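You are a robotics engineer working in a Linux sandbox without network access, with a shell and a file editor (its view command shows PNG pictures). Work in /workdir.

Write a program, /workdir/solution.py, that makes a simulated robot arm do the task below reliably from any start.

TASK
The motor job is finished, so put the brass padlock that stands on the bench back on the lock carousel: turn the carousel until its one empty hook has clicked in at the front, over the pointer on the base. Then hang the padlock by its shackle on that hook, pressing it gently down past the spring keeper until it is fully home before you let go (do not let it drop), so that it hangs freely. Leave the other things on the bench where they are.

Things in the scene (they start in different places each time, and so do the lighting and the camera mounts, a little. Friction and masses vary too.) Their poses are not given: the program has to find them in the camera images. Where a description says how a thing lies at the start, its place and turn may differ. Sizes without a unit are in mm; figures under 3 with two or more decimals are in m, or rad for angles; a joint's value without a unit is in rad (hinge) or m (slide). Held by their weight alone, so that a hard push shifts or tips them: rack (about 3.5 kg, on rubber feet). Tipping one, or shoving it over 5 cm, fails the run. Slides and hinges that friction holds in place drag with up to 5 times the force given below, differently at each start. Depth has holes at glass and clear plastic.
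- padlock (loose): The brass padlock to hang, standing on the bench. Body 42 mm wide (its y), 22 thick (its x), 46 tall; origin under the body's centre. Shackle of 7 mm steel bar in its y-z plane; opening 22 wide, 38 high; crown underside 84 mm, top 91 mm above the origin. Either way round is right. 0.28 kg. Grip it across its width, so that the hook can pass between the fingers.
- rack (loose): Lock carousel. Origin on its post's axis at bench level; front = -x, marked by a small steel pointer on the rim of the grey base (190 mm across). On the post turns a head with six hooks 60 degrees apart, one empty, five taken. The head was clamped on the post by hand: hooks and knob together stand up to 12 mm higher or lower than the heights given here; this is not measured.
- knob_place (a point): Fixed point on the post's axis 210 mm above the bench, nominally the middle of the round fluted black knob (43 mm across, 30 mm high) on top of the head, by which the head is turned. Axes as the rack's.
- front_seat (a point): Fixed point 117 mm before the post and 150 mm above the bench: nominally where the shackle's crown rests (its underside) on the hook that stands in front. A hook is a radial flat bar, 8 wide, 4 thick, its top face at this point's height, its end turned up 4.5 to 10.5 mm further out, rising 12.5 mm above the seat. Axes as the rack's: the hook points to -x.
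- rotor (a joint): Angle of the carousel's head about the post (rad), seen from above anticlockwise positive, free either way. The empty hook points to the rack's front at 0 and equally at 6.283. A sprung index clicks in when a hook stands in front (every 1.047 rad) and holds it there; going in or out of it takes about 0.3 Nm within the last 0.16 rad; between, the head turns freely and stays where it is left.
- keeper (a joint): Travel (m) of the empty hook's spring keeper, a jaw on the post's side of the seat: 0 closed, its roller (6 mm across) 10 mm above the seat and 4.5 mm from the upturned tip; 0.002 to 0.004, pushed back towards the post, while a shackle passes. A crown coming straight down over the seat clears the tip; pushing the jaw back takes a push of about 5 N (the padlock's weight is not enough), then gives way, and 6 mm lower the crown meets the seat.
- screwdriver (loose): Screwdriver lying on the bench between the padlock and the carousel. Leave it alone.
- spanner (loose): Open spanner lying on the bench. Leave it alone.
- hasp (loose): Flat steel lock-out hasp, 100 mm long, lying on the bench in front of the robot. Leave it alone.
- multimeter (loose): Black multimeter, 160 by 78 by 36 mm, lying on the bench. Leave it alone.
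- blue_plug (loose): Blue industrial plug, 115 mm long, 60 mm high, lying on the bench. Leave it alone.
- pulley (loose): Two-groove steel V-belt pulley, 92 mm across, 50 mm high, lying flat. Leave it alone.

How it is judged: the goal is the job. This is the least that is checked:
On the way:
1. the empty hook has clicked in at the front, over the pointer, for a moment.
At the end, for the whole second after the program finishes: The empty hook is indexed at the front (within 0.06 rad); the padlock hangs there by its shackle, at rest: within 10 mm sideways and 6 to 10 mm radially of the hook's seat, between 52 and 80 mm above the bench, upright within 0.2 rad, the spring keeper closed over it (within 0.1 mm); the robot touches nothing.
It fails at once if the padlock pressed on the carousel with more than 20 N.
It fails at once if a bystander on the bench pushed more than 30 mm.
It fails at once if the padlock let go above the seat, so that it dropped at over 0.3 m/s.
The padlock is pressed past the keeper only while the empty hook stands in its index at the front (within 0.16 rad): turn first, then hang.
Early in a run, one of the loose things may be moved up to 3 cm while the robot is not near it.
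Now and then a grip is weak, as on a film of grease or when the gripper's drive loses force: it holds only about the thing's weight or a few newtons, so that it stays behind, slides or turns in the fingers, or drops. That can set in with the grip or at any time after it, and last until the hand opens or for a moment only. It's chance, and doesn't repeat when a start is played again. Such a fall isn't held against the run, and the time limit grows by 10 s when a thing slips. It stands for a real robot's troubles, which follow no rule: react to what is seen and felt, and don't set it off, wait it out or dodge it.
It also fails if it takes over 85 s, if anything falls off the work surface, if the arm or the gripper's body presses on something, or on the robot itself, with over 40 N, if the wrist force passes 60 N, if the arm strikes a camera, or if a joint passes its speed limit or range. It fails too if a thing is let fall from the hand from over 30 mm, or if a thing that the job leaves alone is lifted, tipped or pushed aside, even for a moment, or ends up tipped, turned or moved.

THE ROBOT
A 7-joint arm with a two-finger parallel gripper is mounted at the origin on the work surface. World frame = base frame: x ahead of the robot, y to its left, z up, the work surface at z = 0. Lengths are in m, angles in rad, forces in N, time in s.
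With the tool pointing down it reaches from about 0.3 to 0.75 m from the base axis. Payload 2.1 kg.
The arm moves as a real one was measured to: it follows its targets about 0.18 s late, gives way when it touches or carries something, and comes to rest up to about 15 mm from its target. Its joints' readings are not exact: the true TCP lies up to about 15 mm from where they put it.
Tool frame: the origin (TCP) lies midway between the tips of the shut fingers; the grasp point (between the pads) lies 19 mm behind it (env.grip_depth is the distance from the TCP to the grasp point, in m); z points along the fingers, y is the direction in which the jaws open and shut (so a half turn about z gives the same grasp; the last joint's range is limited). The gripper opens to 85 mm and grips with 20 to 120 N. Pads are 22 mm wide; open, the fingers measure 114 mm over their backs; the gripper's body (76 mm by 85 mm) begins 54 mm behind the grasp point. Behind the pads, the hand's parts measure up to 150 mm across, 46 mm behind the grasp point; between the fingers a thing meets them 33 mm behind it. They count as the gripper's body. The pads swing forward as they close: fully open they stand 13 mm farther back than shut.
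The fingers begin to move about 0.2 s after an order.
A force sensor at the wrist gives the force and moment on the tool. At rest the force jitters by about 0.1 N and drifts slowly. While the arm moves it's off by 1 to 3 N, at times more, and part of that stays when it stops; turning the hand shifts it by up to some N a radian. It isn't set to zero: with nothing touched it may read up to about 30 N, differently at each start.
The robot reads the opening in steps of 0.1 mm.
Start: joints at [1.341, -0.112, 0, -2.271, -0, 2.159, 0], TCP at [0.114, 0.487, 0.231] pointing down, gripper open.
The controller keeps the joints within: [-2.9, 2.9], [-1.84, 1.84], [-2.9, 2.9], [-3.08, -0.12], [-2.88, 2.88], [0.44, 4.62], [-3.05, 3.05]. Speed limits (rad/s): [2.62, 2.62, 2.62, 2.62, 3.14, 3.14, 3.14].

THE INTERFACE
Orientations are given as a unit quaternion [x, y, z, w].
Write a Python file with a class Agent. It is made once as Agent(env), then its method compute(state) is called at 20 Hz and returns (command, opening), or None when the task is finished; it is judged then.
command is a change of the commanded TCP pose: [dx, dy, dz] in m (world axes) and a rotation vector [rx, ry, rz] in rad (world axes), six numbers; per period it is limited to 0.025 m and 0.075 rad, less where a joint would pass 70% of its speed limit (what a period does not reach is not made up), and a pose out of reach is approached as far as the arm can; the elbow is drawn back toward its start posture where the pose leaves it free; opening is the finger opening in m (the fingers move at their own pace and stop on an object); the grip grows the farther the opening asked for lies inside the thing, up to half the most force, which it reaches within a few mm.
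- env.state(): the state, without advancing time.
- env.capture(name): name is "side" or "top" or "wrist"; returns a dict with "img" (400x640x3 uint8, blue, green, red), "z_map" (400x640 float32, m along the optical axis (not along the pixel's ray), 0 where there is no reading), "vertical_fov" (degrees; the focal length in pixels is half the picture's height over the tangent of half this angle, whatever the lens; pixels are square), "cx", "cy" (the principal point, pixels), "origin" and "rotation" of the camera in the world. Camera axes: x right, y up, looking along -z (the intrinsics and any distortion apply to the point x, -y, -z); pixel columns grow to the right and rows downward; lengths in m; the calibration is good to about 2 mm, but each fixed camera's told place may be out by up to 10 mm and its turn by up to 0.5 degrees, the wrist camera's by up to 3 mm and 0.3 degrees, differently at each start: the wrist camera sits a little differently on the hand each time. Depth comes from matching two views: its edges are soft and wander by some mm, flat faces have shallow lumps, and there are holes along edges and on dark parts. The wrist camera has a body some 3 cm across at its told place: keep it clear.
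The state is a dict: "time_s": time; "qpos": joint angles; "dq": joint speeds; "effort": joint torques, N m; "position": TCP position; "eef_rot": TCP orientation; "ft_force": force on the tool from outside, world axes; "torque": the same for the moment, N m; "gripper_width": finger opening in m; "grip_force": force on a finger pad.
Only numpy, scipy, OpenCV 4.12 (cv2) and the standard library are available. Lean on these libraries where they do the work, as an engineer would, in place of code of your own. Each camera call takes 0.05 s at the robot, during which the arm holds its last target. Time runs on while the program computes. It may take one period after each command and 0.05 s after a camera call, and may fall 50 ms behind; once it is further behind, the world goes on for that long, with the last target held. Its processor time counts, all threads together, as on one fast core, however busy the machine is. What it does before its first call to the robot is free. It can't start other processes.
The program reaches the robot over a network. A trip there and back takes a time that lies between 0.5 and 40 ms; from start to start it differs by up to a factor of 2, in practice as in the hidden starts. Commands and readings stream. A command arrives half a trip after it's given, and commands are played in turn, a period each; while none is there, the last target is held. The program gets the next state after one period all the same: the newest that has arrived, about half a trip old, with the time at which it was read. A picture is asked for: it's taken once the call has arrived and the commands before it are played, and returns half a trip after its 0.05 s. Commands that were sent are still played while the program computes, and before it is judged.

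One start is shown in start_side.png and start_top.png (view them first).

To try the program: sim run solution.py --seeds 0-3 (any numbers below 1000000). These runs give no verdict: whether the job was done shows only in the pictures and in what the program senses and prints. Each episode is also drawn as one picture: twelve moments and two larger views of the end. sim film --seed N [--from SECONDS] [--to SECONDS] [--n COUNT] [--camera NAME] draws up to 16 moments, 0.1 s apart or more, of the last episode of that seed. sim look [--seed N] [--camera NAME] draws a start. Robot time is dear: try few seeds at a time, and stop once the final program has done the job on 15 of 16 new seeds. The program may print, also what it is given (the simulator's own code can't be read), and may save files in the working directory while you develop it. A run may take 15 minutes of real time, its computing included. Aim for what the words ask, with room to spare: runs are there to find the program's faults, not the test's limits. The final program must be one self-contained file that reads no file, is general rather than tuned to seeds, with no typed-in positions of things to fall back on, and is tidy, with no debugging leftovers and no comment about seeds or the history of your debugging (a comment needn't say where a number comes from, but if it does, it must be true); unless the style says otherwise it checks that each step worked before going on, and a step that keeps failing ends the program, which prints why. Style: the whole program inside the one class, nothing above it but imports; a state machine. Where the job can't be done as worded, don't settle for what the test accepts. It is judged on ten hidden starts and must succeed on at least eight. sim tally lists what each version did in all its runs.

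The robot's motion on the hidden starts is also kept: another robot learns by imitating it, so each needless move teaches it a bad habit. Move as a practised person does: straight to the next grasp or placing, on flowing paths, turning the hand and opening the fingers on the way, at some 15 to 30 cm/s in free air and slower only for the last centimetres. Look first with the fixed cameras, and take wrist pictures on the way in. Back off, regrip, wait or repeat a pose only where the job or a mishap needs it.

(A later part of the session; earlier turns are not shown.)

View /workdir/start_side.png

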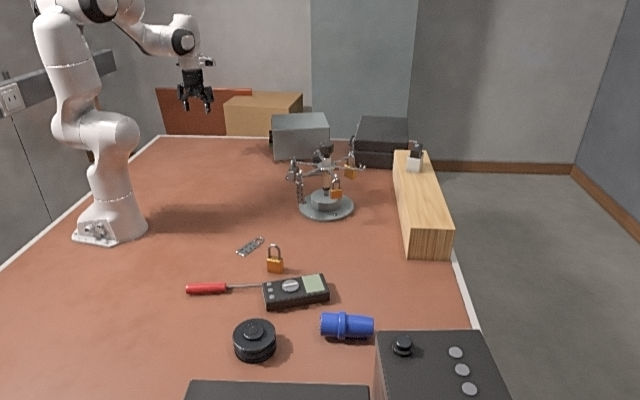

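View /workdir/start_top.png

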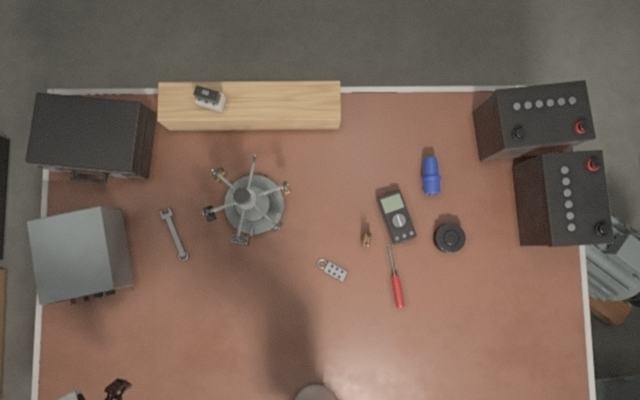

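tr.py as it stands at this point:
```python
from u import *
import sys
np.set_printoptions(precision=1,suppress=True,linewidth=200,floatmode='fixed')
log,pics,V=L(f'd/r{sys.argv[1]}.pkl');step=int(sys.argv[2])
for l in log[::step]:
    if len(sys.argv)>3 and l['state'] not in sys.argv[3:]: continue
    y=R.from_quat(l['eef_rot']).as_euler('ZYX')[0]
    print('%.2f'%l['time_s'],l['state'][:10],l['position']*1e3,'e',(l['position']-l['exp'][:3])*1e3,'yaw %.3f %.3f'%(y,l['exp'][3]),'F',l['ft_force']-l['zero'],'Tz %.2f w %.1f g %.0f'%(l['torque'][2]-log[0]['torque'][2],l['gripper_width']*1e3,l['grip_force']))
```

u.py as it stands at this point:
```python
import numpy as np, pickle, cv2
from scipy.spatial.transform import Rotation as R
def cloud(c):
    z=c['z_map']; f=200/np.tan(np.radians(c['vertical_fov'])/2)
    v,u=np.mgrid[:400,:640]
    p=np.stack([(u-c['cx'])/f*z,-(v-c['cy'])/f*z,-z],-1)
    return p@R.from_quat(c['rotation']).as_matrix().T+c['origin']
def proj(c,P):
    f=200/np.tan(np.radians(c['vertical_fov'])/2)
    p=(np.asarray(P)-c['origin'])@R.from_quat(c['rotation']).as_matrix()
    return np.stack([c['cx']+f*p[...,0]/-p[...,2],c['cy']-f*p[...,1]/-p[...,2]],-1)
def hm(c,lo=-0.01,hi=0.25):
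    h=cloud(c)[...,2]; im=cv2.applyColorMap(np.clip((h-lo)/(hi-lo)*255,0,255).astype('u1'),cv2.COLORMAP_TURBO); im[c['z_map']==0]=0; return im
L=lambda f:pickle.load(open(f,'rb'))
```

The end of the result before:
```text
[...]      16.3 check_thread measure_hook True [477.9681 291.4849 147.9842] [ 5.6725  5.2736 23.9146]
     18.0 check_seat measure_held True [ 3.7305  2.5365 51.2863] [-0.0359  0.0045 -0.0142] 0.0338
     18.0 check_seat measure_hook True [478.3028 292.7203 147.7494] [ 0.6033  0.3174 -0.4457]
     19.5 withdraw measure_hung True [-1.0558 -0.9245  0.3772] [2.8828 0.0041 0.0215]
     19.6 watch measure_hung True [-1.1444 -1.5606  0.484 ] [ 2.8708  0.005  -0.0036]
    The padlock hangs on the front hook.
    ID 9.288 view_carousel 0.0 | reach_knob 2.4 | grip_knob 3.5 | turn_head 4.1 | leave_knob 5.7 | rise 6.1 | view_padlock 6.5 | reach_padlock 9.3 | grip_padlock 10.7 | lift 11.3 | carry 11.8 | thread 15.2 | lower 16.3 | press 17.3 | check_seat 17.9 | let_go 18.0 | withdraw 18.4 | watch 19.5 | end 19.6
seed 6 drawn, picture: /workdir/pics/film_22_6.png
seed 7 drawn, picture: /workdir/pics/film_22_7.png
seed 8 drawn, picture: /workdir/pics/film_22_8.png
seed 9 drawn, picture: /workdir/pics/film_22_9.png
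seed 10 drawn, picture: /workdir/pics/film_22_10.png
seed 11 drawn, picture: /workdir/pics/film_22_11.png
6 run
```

```bash
cd /workdir; python3 tr.py 4.008 2 reach_knob grip_knob turn_head leave_knob | head -48; python3 tr.py 6.187 1 lower press check_seat let_go | tail -36;  python3 tr.py 9.288 2 carry thread lower press | tail -32
python3 - <<'E'
from u import *
r=[]
for k in('6.187','6.179','4.008'):
    log,pics,V=L(f'd/r{k}.pkl');w=[c for c in pics if c['state'] in('read_carousel','leave_knob')]
    r.append(np.hstack([c['img'] for c in w[:3]]))
cv2.imwrite('a.png',np.vstack(r))
E
```

View /workdir/a.png

```text
2.84 reach_knob [545.0 124.8 289.3] e [-3.5 -3.3  1.4] yaw 1.328 1.341 F [ 5.0 20.3 12.1] Tz -0.01 w 75.0 g 0
2.94 reach_knob [554.4 117.8 288.9] e [-3.4 -2.5 -0.3] yaw 1.329 1.341 F [ 4.2 20.4 11.8] Tz -0.02 w 75.0 g 0
3.04 reach_knob [560.2 114.9 288.0] e [-1.2 -2.7 -1.4] yaw 1.332 1.341 F [ 3.9 20.6 11.8] Tz -0.02 w 75.0 g 0
3.14 reach_knob [564.8 113.7 286.3] e [-0.7 -1.4 -1.6] yaw 1.335 1.341 F [ 3.9 19.9 12.6] Tz -0.01 w 75.0 g 0
3.24 reach_knob [569.8 113.5 281.3] e [-0.8 -0.1  0.4] yaw 1.336 1.341 F [ 3.4 20.6 13.2] Tz -0.02 w 75.0 g 0
3.34 reach_knob [574.3 113.5 269.9] e [-1.1  0.4  2.8] yaw 1.336 1.341 F [ 3.8 20.6 12.6] Tz -0.02 w 75.0 g 0
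3.44 reach_knob [577.2 112.9 251.7] e [-1.0  0.1  3.0] yaw 1.336 1.341 F [ 4.8 20.6 12.7] Tz -0.02 w 75.0 g 0
3.54 reach_knob [578.5 112.2 230.5] e [-0.2 -0.5  0.5] yaw 1.336 1.341 F [ 4.2 21.2 11.0] Tz -0.01 w 75.0 g 0
3.64 reach_knob [579.0 111.8 212.6] e [ 0.2 -1.0 -3.1] yaw 1.336 1.341 F [ 4.5 20.2 10.9] Tz -0.01 w 75.0 g 0
3.74 reach_knob [579.0 111.8 202.4] e [ 0.3 -0.9 -5.4] yaw 1.336 1.341 F [ 4.7 20.5 11.2] Tz -0.00 w 75.0 g 0
3.84 grip_knob [579.3 112.3 200.4] e [ 0.5 -0.5 -5.1] yaw 1.337 1.341 F [ 3.7 20.3 12.1] Tz -0.00 w 75.0 g 0
3.94 grip_knob [579.4 112.3 200.8] e [ 0.6 -0.4 -4.6] yaw 1.336 1.341 F [ 2.9 20.9 10.9] Tz 0.00 w 75.0 g 1
4.04 grip_knob [579.5 112.6 201.2] e [ 0.7 -0.2 -4.1] yaw 1.336 1.341 F [-0.2 21.0 15.6] Tz 0.04 w 74.5 g 3
4.14 grip_knob [574.5 114.6 204.1] e [-4.3  1.8 -1.2] yaw 1.340 1.341 F [-5.8 21.0 13.5] Tz 0.15 w 61.1 g 5
4.24 grip_knob [567.9 116.3 206.7] e [-10.9   3.5   1.4] yaw 1.343 1.341 F [-9.4 21.5 19.3] Tz 0.16 w 46.0 g 7
4.34 grip_knob [565.5 116.7 207.5] e [-13.2   4.0   2.1] yaw 1.344 1.341 F [-6.4 20.3 19.9] Tz 0.21 w 41.2 g 65
4.44 turn_head [565.6 116.7 207.6] e [-13.2   4.0   2.2] yaw 1.343 1.341 F [-5.5 20.5 15.4] Tz 0.17 w 41.2 g 65
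4.54 turn_head [565.6 116.7 207.5] e [-13.2   4.0   2.2] yaw 1.343 1.341 F [-5.5 20.3 16.4] Tz 0.20 w 41.2 g 65
4.64 turn_head [565.7 116.7 207.5] e [-13.1   4.0   2.2] yaw 1.343 1.340 F [-5.8 20.7 16.5] Tz 0.21 w 41.2 g 65
4.74 turn_head [565.7 116.5 207.6] e [-13.0   3.8   2.2] yaw 1.342 1.334 F [-5.9 21.3 16.1] Tz 0.22 w 41.2 g 65
4.84 turn_head [565.7 116.5 207.6] e [-13.0   3.8   2.2] yaw 1.324 1.307 F [-5.7 21.5 17.0] Tz 0.29 w 41.2 g 65
4.94 turn_head [565.7 116.6 207.6] e [-13.0   3.9   2.3] yaw 1.271 1.250 F [-6.7 22.2 17.2] Tz 0.30 w 41.2 g 65
5.04 turn_head [565.6 116.8 207.7] e [-13.2   4.0   2.4] yaw 1.186 1.159 F [-7.9 20.8 17.2] Tz 0.26 w 41.2 g 65
5.14 turn_head [565.2 117.0 207.8] e [-13.5   4.3   2.5] yaw 1.076 1.041 F [-9.1 22.1 17.4] Tz 0.28 w 41.2 g 65
5.24 turn_head [567.3 119.1 207.6] e [-11.4   6.4   2.3] yaw 0.962 0.909 F [-0.8 24.1 12.3] Tz 0.68 w 41.2 g 64
5.34 turn_head [569.0 119.6 207.7] e [-9.8  6.9  2.3] yaw 0.839 0.774 F [-3.3 23.3 14.2] Tz 0.22 w 41.2 g 64
5.44 turn_head [569.0 120.2 207.7] e [-9.7  7.5  2.3] yaw 0.706 0.639 F [ 0.6 23.7 12.4] Tz 0.53 w 41.2 g 64
5.54 turn_head [569.2 120.1 207.7] e [-9.5  7.3  2.3] yaw 0.568 0.504 F [-3.0 25.5 14.4] Tz -0.29 w 41.2 g 64
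5.64 turn_head [569.0 120.9 207.6] e [-9.7  8.1  2.3] yaw 0.428 0.369 F [-4.0 26.2 17.0] Tz -0.33 w 41.2 g 65
5.74 turn_head [568.9 121.4 207.7] e [-9.8  8.7  2.4] yaw 0.291 0.234 F [-4.3 26.5 16.4] Tz -0.44 w 41.2 g 65
5.84 turn_head [568.8 122.2 207.7] e [-10.0   9.4   2.4] yaw 0.164 0.104 F [-3.8 26.0 16.5] Tz -0.55 w 41.2 g 65
5.94 turn_head [568.6 122.8 207.7] e [-10.1  10.1   2.4] yaw 0.056 -0.010 F [-3.3 26.7 17.3] Tz -0.66 w 41.2 g 65
6.04 turn_head [568.5 123.4 207.7] e [-10.3  10.7   2.4] yaw -0.026 -0.095 F [-2.7 26.9 17.1] Tz -0.75 w 41.2 g 65
6.14 turn_head [568.4 123.7 207.7] e [-10.3  11.0   2.4] yaw -0.079 -0.146 F [-2.5 25.9 16.2] Tz -0.81 w 41.2 g 65
6.24 turn_head [568.4 123.9 207.7] e [-10.4  11.1   2.4] yaw -0.107 -0.168 F [-2.5 26.3 16.6] Tz -0.83 w 41.2 g 65
6.34 turn_head [568.4 124.0 207.7] e [-10.4  11.3   2.4] yaw -0.118 -0.173 F [-1.8 25.9 16.9] Tz -0.66 w 41.2 g 65
6.44 leave_knob [568.4 124.0 207.7] e [-10.4  11.3   2.4] yaw -0.125 -0.175 F [-2.1 26.3 16.9] Tz -0.53 w 41.2 g 65
6.54 leave_knob [568.3 124.2 207.7] e [-10.4  11.5   2.4] yaw -0.134 -0.185 F [-1.6 25.9 17.2] Tz -0.39 w 41.2 g 65
6.64 leave_knob [568.3 124.3 207.7] e [-10.4  11.5   2.4] yaw -0.139 -0.200 F [-1.4 25.8 17.1] Tz -0.31 w 41.2 g 65
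6.74 leave_knob [569.3 123.5 207.2] e [-9.5 10.8  1.9] yaw -0.147 -0.203 F [ 5.2 22.9 12.0] Tz -1.03 w 48.2 g 0
6.84 reach_knob [573.8 118.4 207.3] e [-5.0  5.6  1.9] yaw -0.163 -0.203 F [ 5.7 21.9 12.3] Tz -1.04 w 62.9 g 0
7.03 reach_knob [576.6 111.7 207.5] e [-2.1 -1.1  2.2] yaw -0.176 -0.203 F [ 6.0 21.4 12.1] Tz -1.04 w 75.0 g 0
7.13 reach_knob [576.6 111.6 207.2] e [-2.2 -1.2  1.9] yaw -0.188 -0.203 F [ 6.1 21.0 12.0] Tz -1.04 w 75.0 g 0
7.23 reach_knob [576.0 113.7 206.7] e [-2.6  0.5  1.4] yaw -0.203 -0.203 F [ 6.1 20.7 11.8] Tz -1.06 w 75.0 g 0
7.33 reach_knob [575.0 117.7 206.5] e [-2.3  2.4  1.2] yaw -0.208 -0.203 F [ 5.9 21.9 12.5] Tz -1.06 w 75.0 g 0
7.43 reach_knob [573.8 121.8 206.3] e [-1.1  2.5  0.9] yaw -0.206 -0.203 F [ 5.6 21.9 11.8] Tz -1.06 w 75.0 g 0
7.53 reach_knob [573.0 124.5 206.2] e [0.1 1.9 0.7] yaw -0.203 -0.203 F [ 5.4 22.2 12.4] Tz -1.07 w 75.0 g 0
7.63 reach_knob [572.7 124.8 206.1] e [0.6 0.8 0.5] yaw -0.203 -0.203 F [ 5.6 21.7 11.8] Tz -1.07 w 75.0 g 0
16.26 lower [496.3  26.8 159.7] e [ 0.5 -0.8 -0.7] yaw -0.037 -0.037 F [ 0.3 -0.1 -0.1] Tz -0.56 w 33.3 g 60
16.31 lower [496.3  26.6 159.6] e [ 0.5 -0.9 -0.5] yaw -0.037 -0.037 F [-0.1 -0.1 -0.2] Tz -0.57 w 33.3 g 60
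16.36 lower [496.2  26.3 159.4] e [ 0.4 -1.0 -0.2] yaw -0.037 -0.037 F [-0.0  0.0  0.1] Tz -0.57 w 33.3 g 60
16.41 lower [496.1  26.1 159.0] e [ 0.2 -1.1  0.0] yaw -0.037 -0.037 F [ 0.2  0.0 -0.1] Tz -0.56 w 33.3 g 60
16.46 lower [495.9  25.9 158.3] e [-0.0 -1.2  0.3] yaw -0.037 -0.037 F [ 0.2 -0.1  0.2] Tz -0.56 w 33.3 g 60
16.51 lower [495.8  25.8 157.5] e [-0.1 -1.2  0.5] yaw -0.037 -0.037 F [ 0.1  0.2 -0.1] Tz -0.55 w 33.3 g 60
16.56 lower [495.9  25.8 156.5] e [-0.1 -1.2  0.6] yaw -0.038 -0.037 F [0.4 0.3 0.0] Tz -0.57 w 33.3 g 60
16.61 lower [496.1  25.9 155.3] e [ 0.1 -1.1  0.7] yaw -0.038 -0.037 F [ 0.3 -0.5 -0.5] Tz -0.56 w 33.3 g 60
16.66 lower [496.3  26.1 153.9] e [ 0.3 -0.9  0.6] yaw -0.038 -0.037 F [ 0.2 -0.2  0.3] Tz -0.56 w 33.3 g 60
16.71 press [496.2  26.2 152.4] e [ 0.2 -0.8  0.5] yaw -0.038 -0.037 F [-1.4 -0.3  2.5] Tz -0.56 w 33.3 g 60
16.76 press [495.4  26.4 151.0] e [-0.6 -0.6  0.5] yaw -0.038 -0.037 F [-2.2 -0.2  1.2] Tz -0.56 w 33.3 g 60
16.81 press [494.8  26.5 149.7] e [-1.1 -0.5  0.7] yaw -0.038 -0.037 F [-1.1  0.0  2.0] Tz -0.57 w 33.3 g 60
16.86 press [495.2  26.5 149.1] e [-0.7 -0.5  1.4] yaw -0.038 -0.037 F [-1.0  0.2  2.8] Tz -0.57 w 33.3 g 60
16.91 press [495.5  26.5 148.4] e [-0.4 -0.5  2.1] yaw -0.038 -0.037 F [-0.8  0.4  2.2] Tz -0.56 w 33.3 g 60
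16.96 press [495.6  26.5 147.4] e [-0.4 -0.5  2.6] yaw -0.038 -0.037 F [-0.5  0.2  1.5] Tz -0.58 w 33.3 g 60
17.01 press [495.6  26.5 146.0] e [-0.3 -0.5  2.6] yaw -0.038 -0.037 F [-0.0 -0.6 -0.1] Tz -0.56 w 33.3 g 60
17.06 press [495.6  26.5 144.1] e [-0.2 -0.5  2.1] yaw -0.038 -0.037 F [ 0.3 -0.2 -0.2] Tz -0.56 w 33.3 g 60
17.11 press [495.7  26.4 142.0] e [ 0.2 -0.6  1.3] yaw -0.038 -0.037 F [0.6 0.2 0.7] Tz -0.56 w 33.3 g 60
17.16 press [495.9  26.4 140.8] e [ 0.8 -0.6  1.5] yaw -0.038 -0.037 F [-2.6  0.3  9.4] Tz -0.57 w 33.3 g 61
17.21 press [496.6  26.4 141.2] e [ 1.9 -0.6  3.3] yaw -0.038 -0.037 F [-1.7 -0.0  6.3] Tz -0.57 w 33.3 g 61
17.26 press [497.0  26.4 141.2] e [ 2.7 -0.6  4.7] yaw -0.038 -0.037 F [-1.3  0.2  5.8] Tz -0.56 w 33.3 g 60
17.31 press [497.1  26.4 141.1] e [ 3.3 -0.6  6.0] yaw -0.038 -0.037 F [-1.7  0.3  7.1] Tz -0.57 w 33.3 g 60
17.36 press [497.3  26.4 141.0] e [ 3.9 -0.6  7.4] yaw -0.038 -0.037 F [-2.0  0.2  8.1] Tz -0.56 w 33.3 g 60
17.41 press [497.5  26.4 141.0] e [ 4.4 -0.6  8.7] yaw -0.038 -0.037 F [-1.7  0.4  8.6] Tz -0.56 w 33.3 g 61
17.46 press [497.8  26.4 140.9] e [ 4.7 -0.6 10.1] yaw -0.038 -0.037 F [-2.0  0.1  9.6] Tz -0.57 w 33.3 g 61
17.51 press [498.0  26.4 140.8] e [ 5.0 -0.6 11.4] yaw -0.038 -0.037 F [-2.0  0.2 10.4] Tz -0.56 w 33.3 g 61
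17.56 press [498.3  26.4 140.8] e [ 5.3 -0.7 12.7] yaw -0.038 -0.037 F [-2.3  0.2 11.0] Tz -0.56 w 33.3 g 61
17.61 press [498.5  26.4 140.7] e [ 5.6 -0.7 14.1] yaw -0.038 -0.037 F [-2.7  0.0 11.7] Tz -0.57 w 33.3 g 61
17.66 check_seat [498.8  26.4 140.7] e [ 5.8 -0.7 15.4] yaw -0.038 -0.037 F [-3.0  0.2 12.5] Tz -0.56 w 33.3 g 61
17.71 let_go [499.0  26.4 140.6] e [ 6.1 -0.7 16.8] yaw -0.038 -0.037 F [-2.9  0.2 13.2] Tz -0.56 w 33.3 g 61
17.84 let_go [499.5  26.5 140.6] e [ 6.5 -0.6 20.3] yaw -0.038 -0.037 F [-2.8 -0.0 13.4] Tz -0.56 w 33.3 g 61
17.89 let_go [499.5  26.5 140.6] e [ 6.5 -0.6 19.1] yaw -0.038 -0.037 F [-2.6 -0.0 13.3] Tz -0.56 w 33.3 g 61
17.94 let_go [499.5  26.5 140.6] e [ 6.5 -0.6 17.4] yaw -0.038 -0.037 F [-2.8 -0.1 13.2] Tz -0.56 w 33.3 g 61
17.99 let_go [499.5  26.5 140.6] e [ 6.5 -0.6 15.3] yaw -0.038 -0.037 F [-2.9  0.1 13.3] Tz -0.57 w 33.3 g 61
18.04 let_go [499.5  26.5 140.6] e [ 6.6 -0.6 15.3] yaw -0.038 -0.037 F [ 0.5 -0.1  8.0] Tz -0.55 w 34.7 g 19
18.09 let_go [499.1  26.4 140.0] e [ 6.2 -0.7 14.2] yaw -0.038 -0.037 F [0.3 0.2 2.7] Tz -0.56 w 41.6 g 0
14.55 carry [398.5 181.3 142.5] e [-3.8 -2.3  2.0] yaw -0.385 -0.396 F [-11.1   6.9  -9.8] Tz -0.02 w 33.8 g 60
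14.65 carry [404.5 207.2 142.3] e [-3.7 -3.8  1.8] yaw -0.355 -0.368 F [-10.9   8.5  -9.8] Tz -0.02 w 33.8 g 60
14.75 carry [411.6 233.2 142.6] e [-3.5 -4.5  2.1] yaw -0.329 -0.340 F [-11.0   9.4 -10.4] Tz -0.02 w 33.8 g 60
14.85 carry [419.1 256.9 142.8] e [-3.7 -4.7  2.2] yaw -0.306 -0.315 F [-10.9  10.6  -9.6] Tz -0.01 w 33.8 g 60
14.95 carry [425.7 276.1 142.1] e [-4.2 -4.2  1.5] yaw -0.289 -0.294 F [-9.6  9.2 -9.0] Tz -0.01 w 33.8 g 60
15.05 carry [431.0 288.8 140.5] e [-4.3 -3.3 -0.0] yaw -0.278 -0.281 F [-10.5   9.1  -9.4] Tz -0.01 w 33.8 g 60
15.15 thread [435.1 294.8 138.7] e [-3.2 -3.1 -1.9] yaw -0.273 -0.275 F [-0.1 -0.1  0.1] Tz -0.01 w 33.8 g 60
15.33 thread [439.2 295.8 137.3] e [-0.0 -4.0 -3.2] yaw -0.273 -0.273 F [ 0.2 -1.1 -0.6] Tz -0.01 w 33.8 g 60
15.43 thread [439.8 295.3 137.4] e [ 0.6 -4.5 -3.2] yaw -0.274 -0.273 F [-0.1 -1.3 -0.2] Tz -0.01 w 33.8 g 60
15.53 thread [440.6 295.5 137.4] e [ 1.2 -4.4 -3.1] yaw -0.275 -0.273 F [-0.2 -1.2 -0.5] Tz -0.01 w 33.8 g 60
15.63 thread [442.7 296.4 137.8] e [ 2.6 -3.7 -2.4] yaw -0.275 -0.273 F [ 0.4 -0.7 -0.1] Tz -0.01 w 33.8 g 60
15.73 thread [445.5 296.4 138.3] e [ 3.4 -4.0 -1.3] yaw -0.278 -0.273 F [-0.0 -1.1  0.3] Tz -0.01 w 33.8 g 60
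15.83 thread [448.6 294.0 138.5] e [ 3.0 -6.1 -0.7] yaw -0.276 -0.274 F [-0.6 -1.1 -0.1] Tz -0.01 w 33.8 g 60
15.93 thread [452.0 290.0 138.4] e [ 1.6 -9.1 -0.5] yaw -0.274 -0.274 F [-0.1 -0.9 -0.9] Tz -0.01 w 33.8 g 60
16.03 thread [456.0 286.7 139.1] e [  0.1 -11.1   0.1] yaw -0.274 -0.274 F [-0.1 -0.9 -0.2] Tz -0.01 w 33.8 g 60
16.13 thread [459.9 286.2 139.7] e [ -1.6 -10.0   0.7] yaw -0.274 -0.274 F [-4.8 -0.0 -0.3] Tz 0.05 w 33.8 g 60
16.23 thread [462.5 288.8 139.2] e [-4.0 -6.2  0.3] yaw -0.272 -0.274 F [-0.4 -1.2 -0.8] Tz -0.01 w 33.8 g 60
16.33 lower [467.9 289.0 139.4] e [-2.3 -4.9  0.4] yaw -0.274 -0.274 F [ 0.5 -0.2  0.4] Tz -0.01 w 33.8 g 60
16.52 lower [475.9 286.3 138.7] e [ 2.4 -6.8 -0.3] yaw -0.276 -0.274 F [ 0.1 -0.6  0.1] Tz -0.01 w 33.8 g 60
16.62 lower [477.0 285.7 138.1] e [ 3.3 -7.3 -0.9] yaw -0.275 -0.274 F [ 0.1  0.1 -0.2] Tz -0.01 w 33.8 g 60
16.72 lower [476.2 286.9 137.8] e [ 2.5 -6.1 -1.1] yaw -0.274 -0.274 F [-0.5  0.1  0.4] Tz -0.00 w 33.8 g 60
16.82 lower [474.8 289.1 137.7] e [ 1.1 -3.9 -0.9] yaw -0.272 -0.274 F [-0.3  0.2 -0.1] Tz -0.01 w 33.8 g 60
16.92 lower [473.8 290.5 137.4] e [ 0.0 -2.4 -0.3] yaw -0.271 -0.274 F [-0.3  0.5  0.1] Tz -0.01 w 33.8 g 60
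17.02 lower [473.9 290.9 136.7] e [ 0.1 -2.0  0.5] yaw -0.271 -0.274 F [ 0.0 -0.0  0.2] Tz -0.01 w 33.8 g 60
17.12 lower [474.7 290.5 134.9] e [ 0.9 -2.4  0.9] yaw -0.272 -0.274 F [-0.0 -0.1  0.3] Tz -0.01 w 33.8 g 60
17.22 lower [475.3 290.2 132.1] e [ 1.5 -2.7  0.7] yaw -0.273 -0.274 F [ 0.0 -0.4  0.4] Tz -0.01 w 33.8 g 60
17.32 press [475.2 290.4 128.6] e [ 1.5 -2.5 -0.0] yaw -0.274 -0.274 F [-0.8  0.8  0.8] Tz -0.00 w 33.8 g 60
17.42 press [474.1 292.1 126.1] e [ 0.3 -0.8  0.3] yaw -0.273 -0.274 F [-1.4  0.4  2.1] Tz -0.01 w 33.8 g 60
17.52 press [472.7 293.3 124.1] e [-1.1  0.4  1.1] yaw -0.271 -0.274 F [ 0.1 -0.0  2.2] Tz -0.02 w 33.8 g 60
17.62 press [473.6 293.3 123.1] e [0.0 0.4 2.9] yaw -0.272 -0.274 F [-0.2  0.5  2.7] Tz -0.01 w 33.8 g 60
17.72 press [473.6 293.2 121.4] e [0.6 0.1 3.9] yaw -0.272 -0.274 F [ 0.4 -0.0  2.1] Tz -0.01 w 33.8 g 60
17.82 press [473.7 292.8 118.2] e [ 1.5 -0.6  3.6] yaw -0.273 -0.274 F [ 1.5 -0.2  0.7] Tz -0.01 w 33.8 g 60
```

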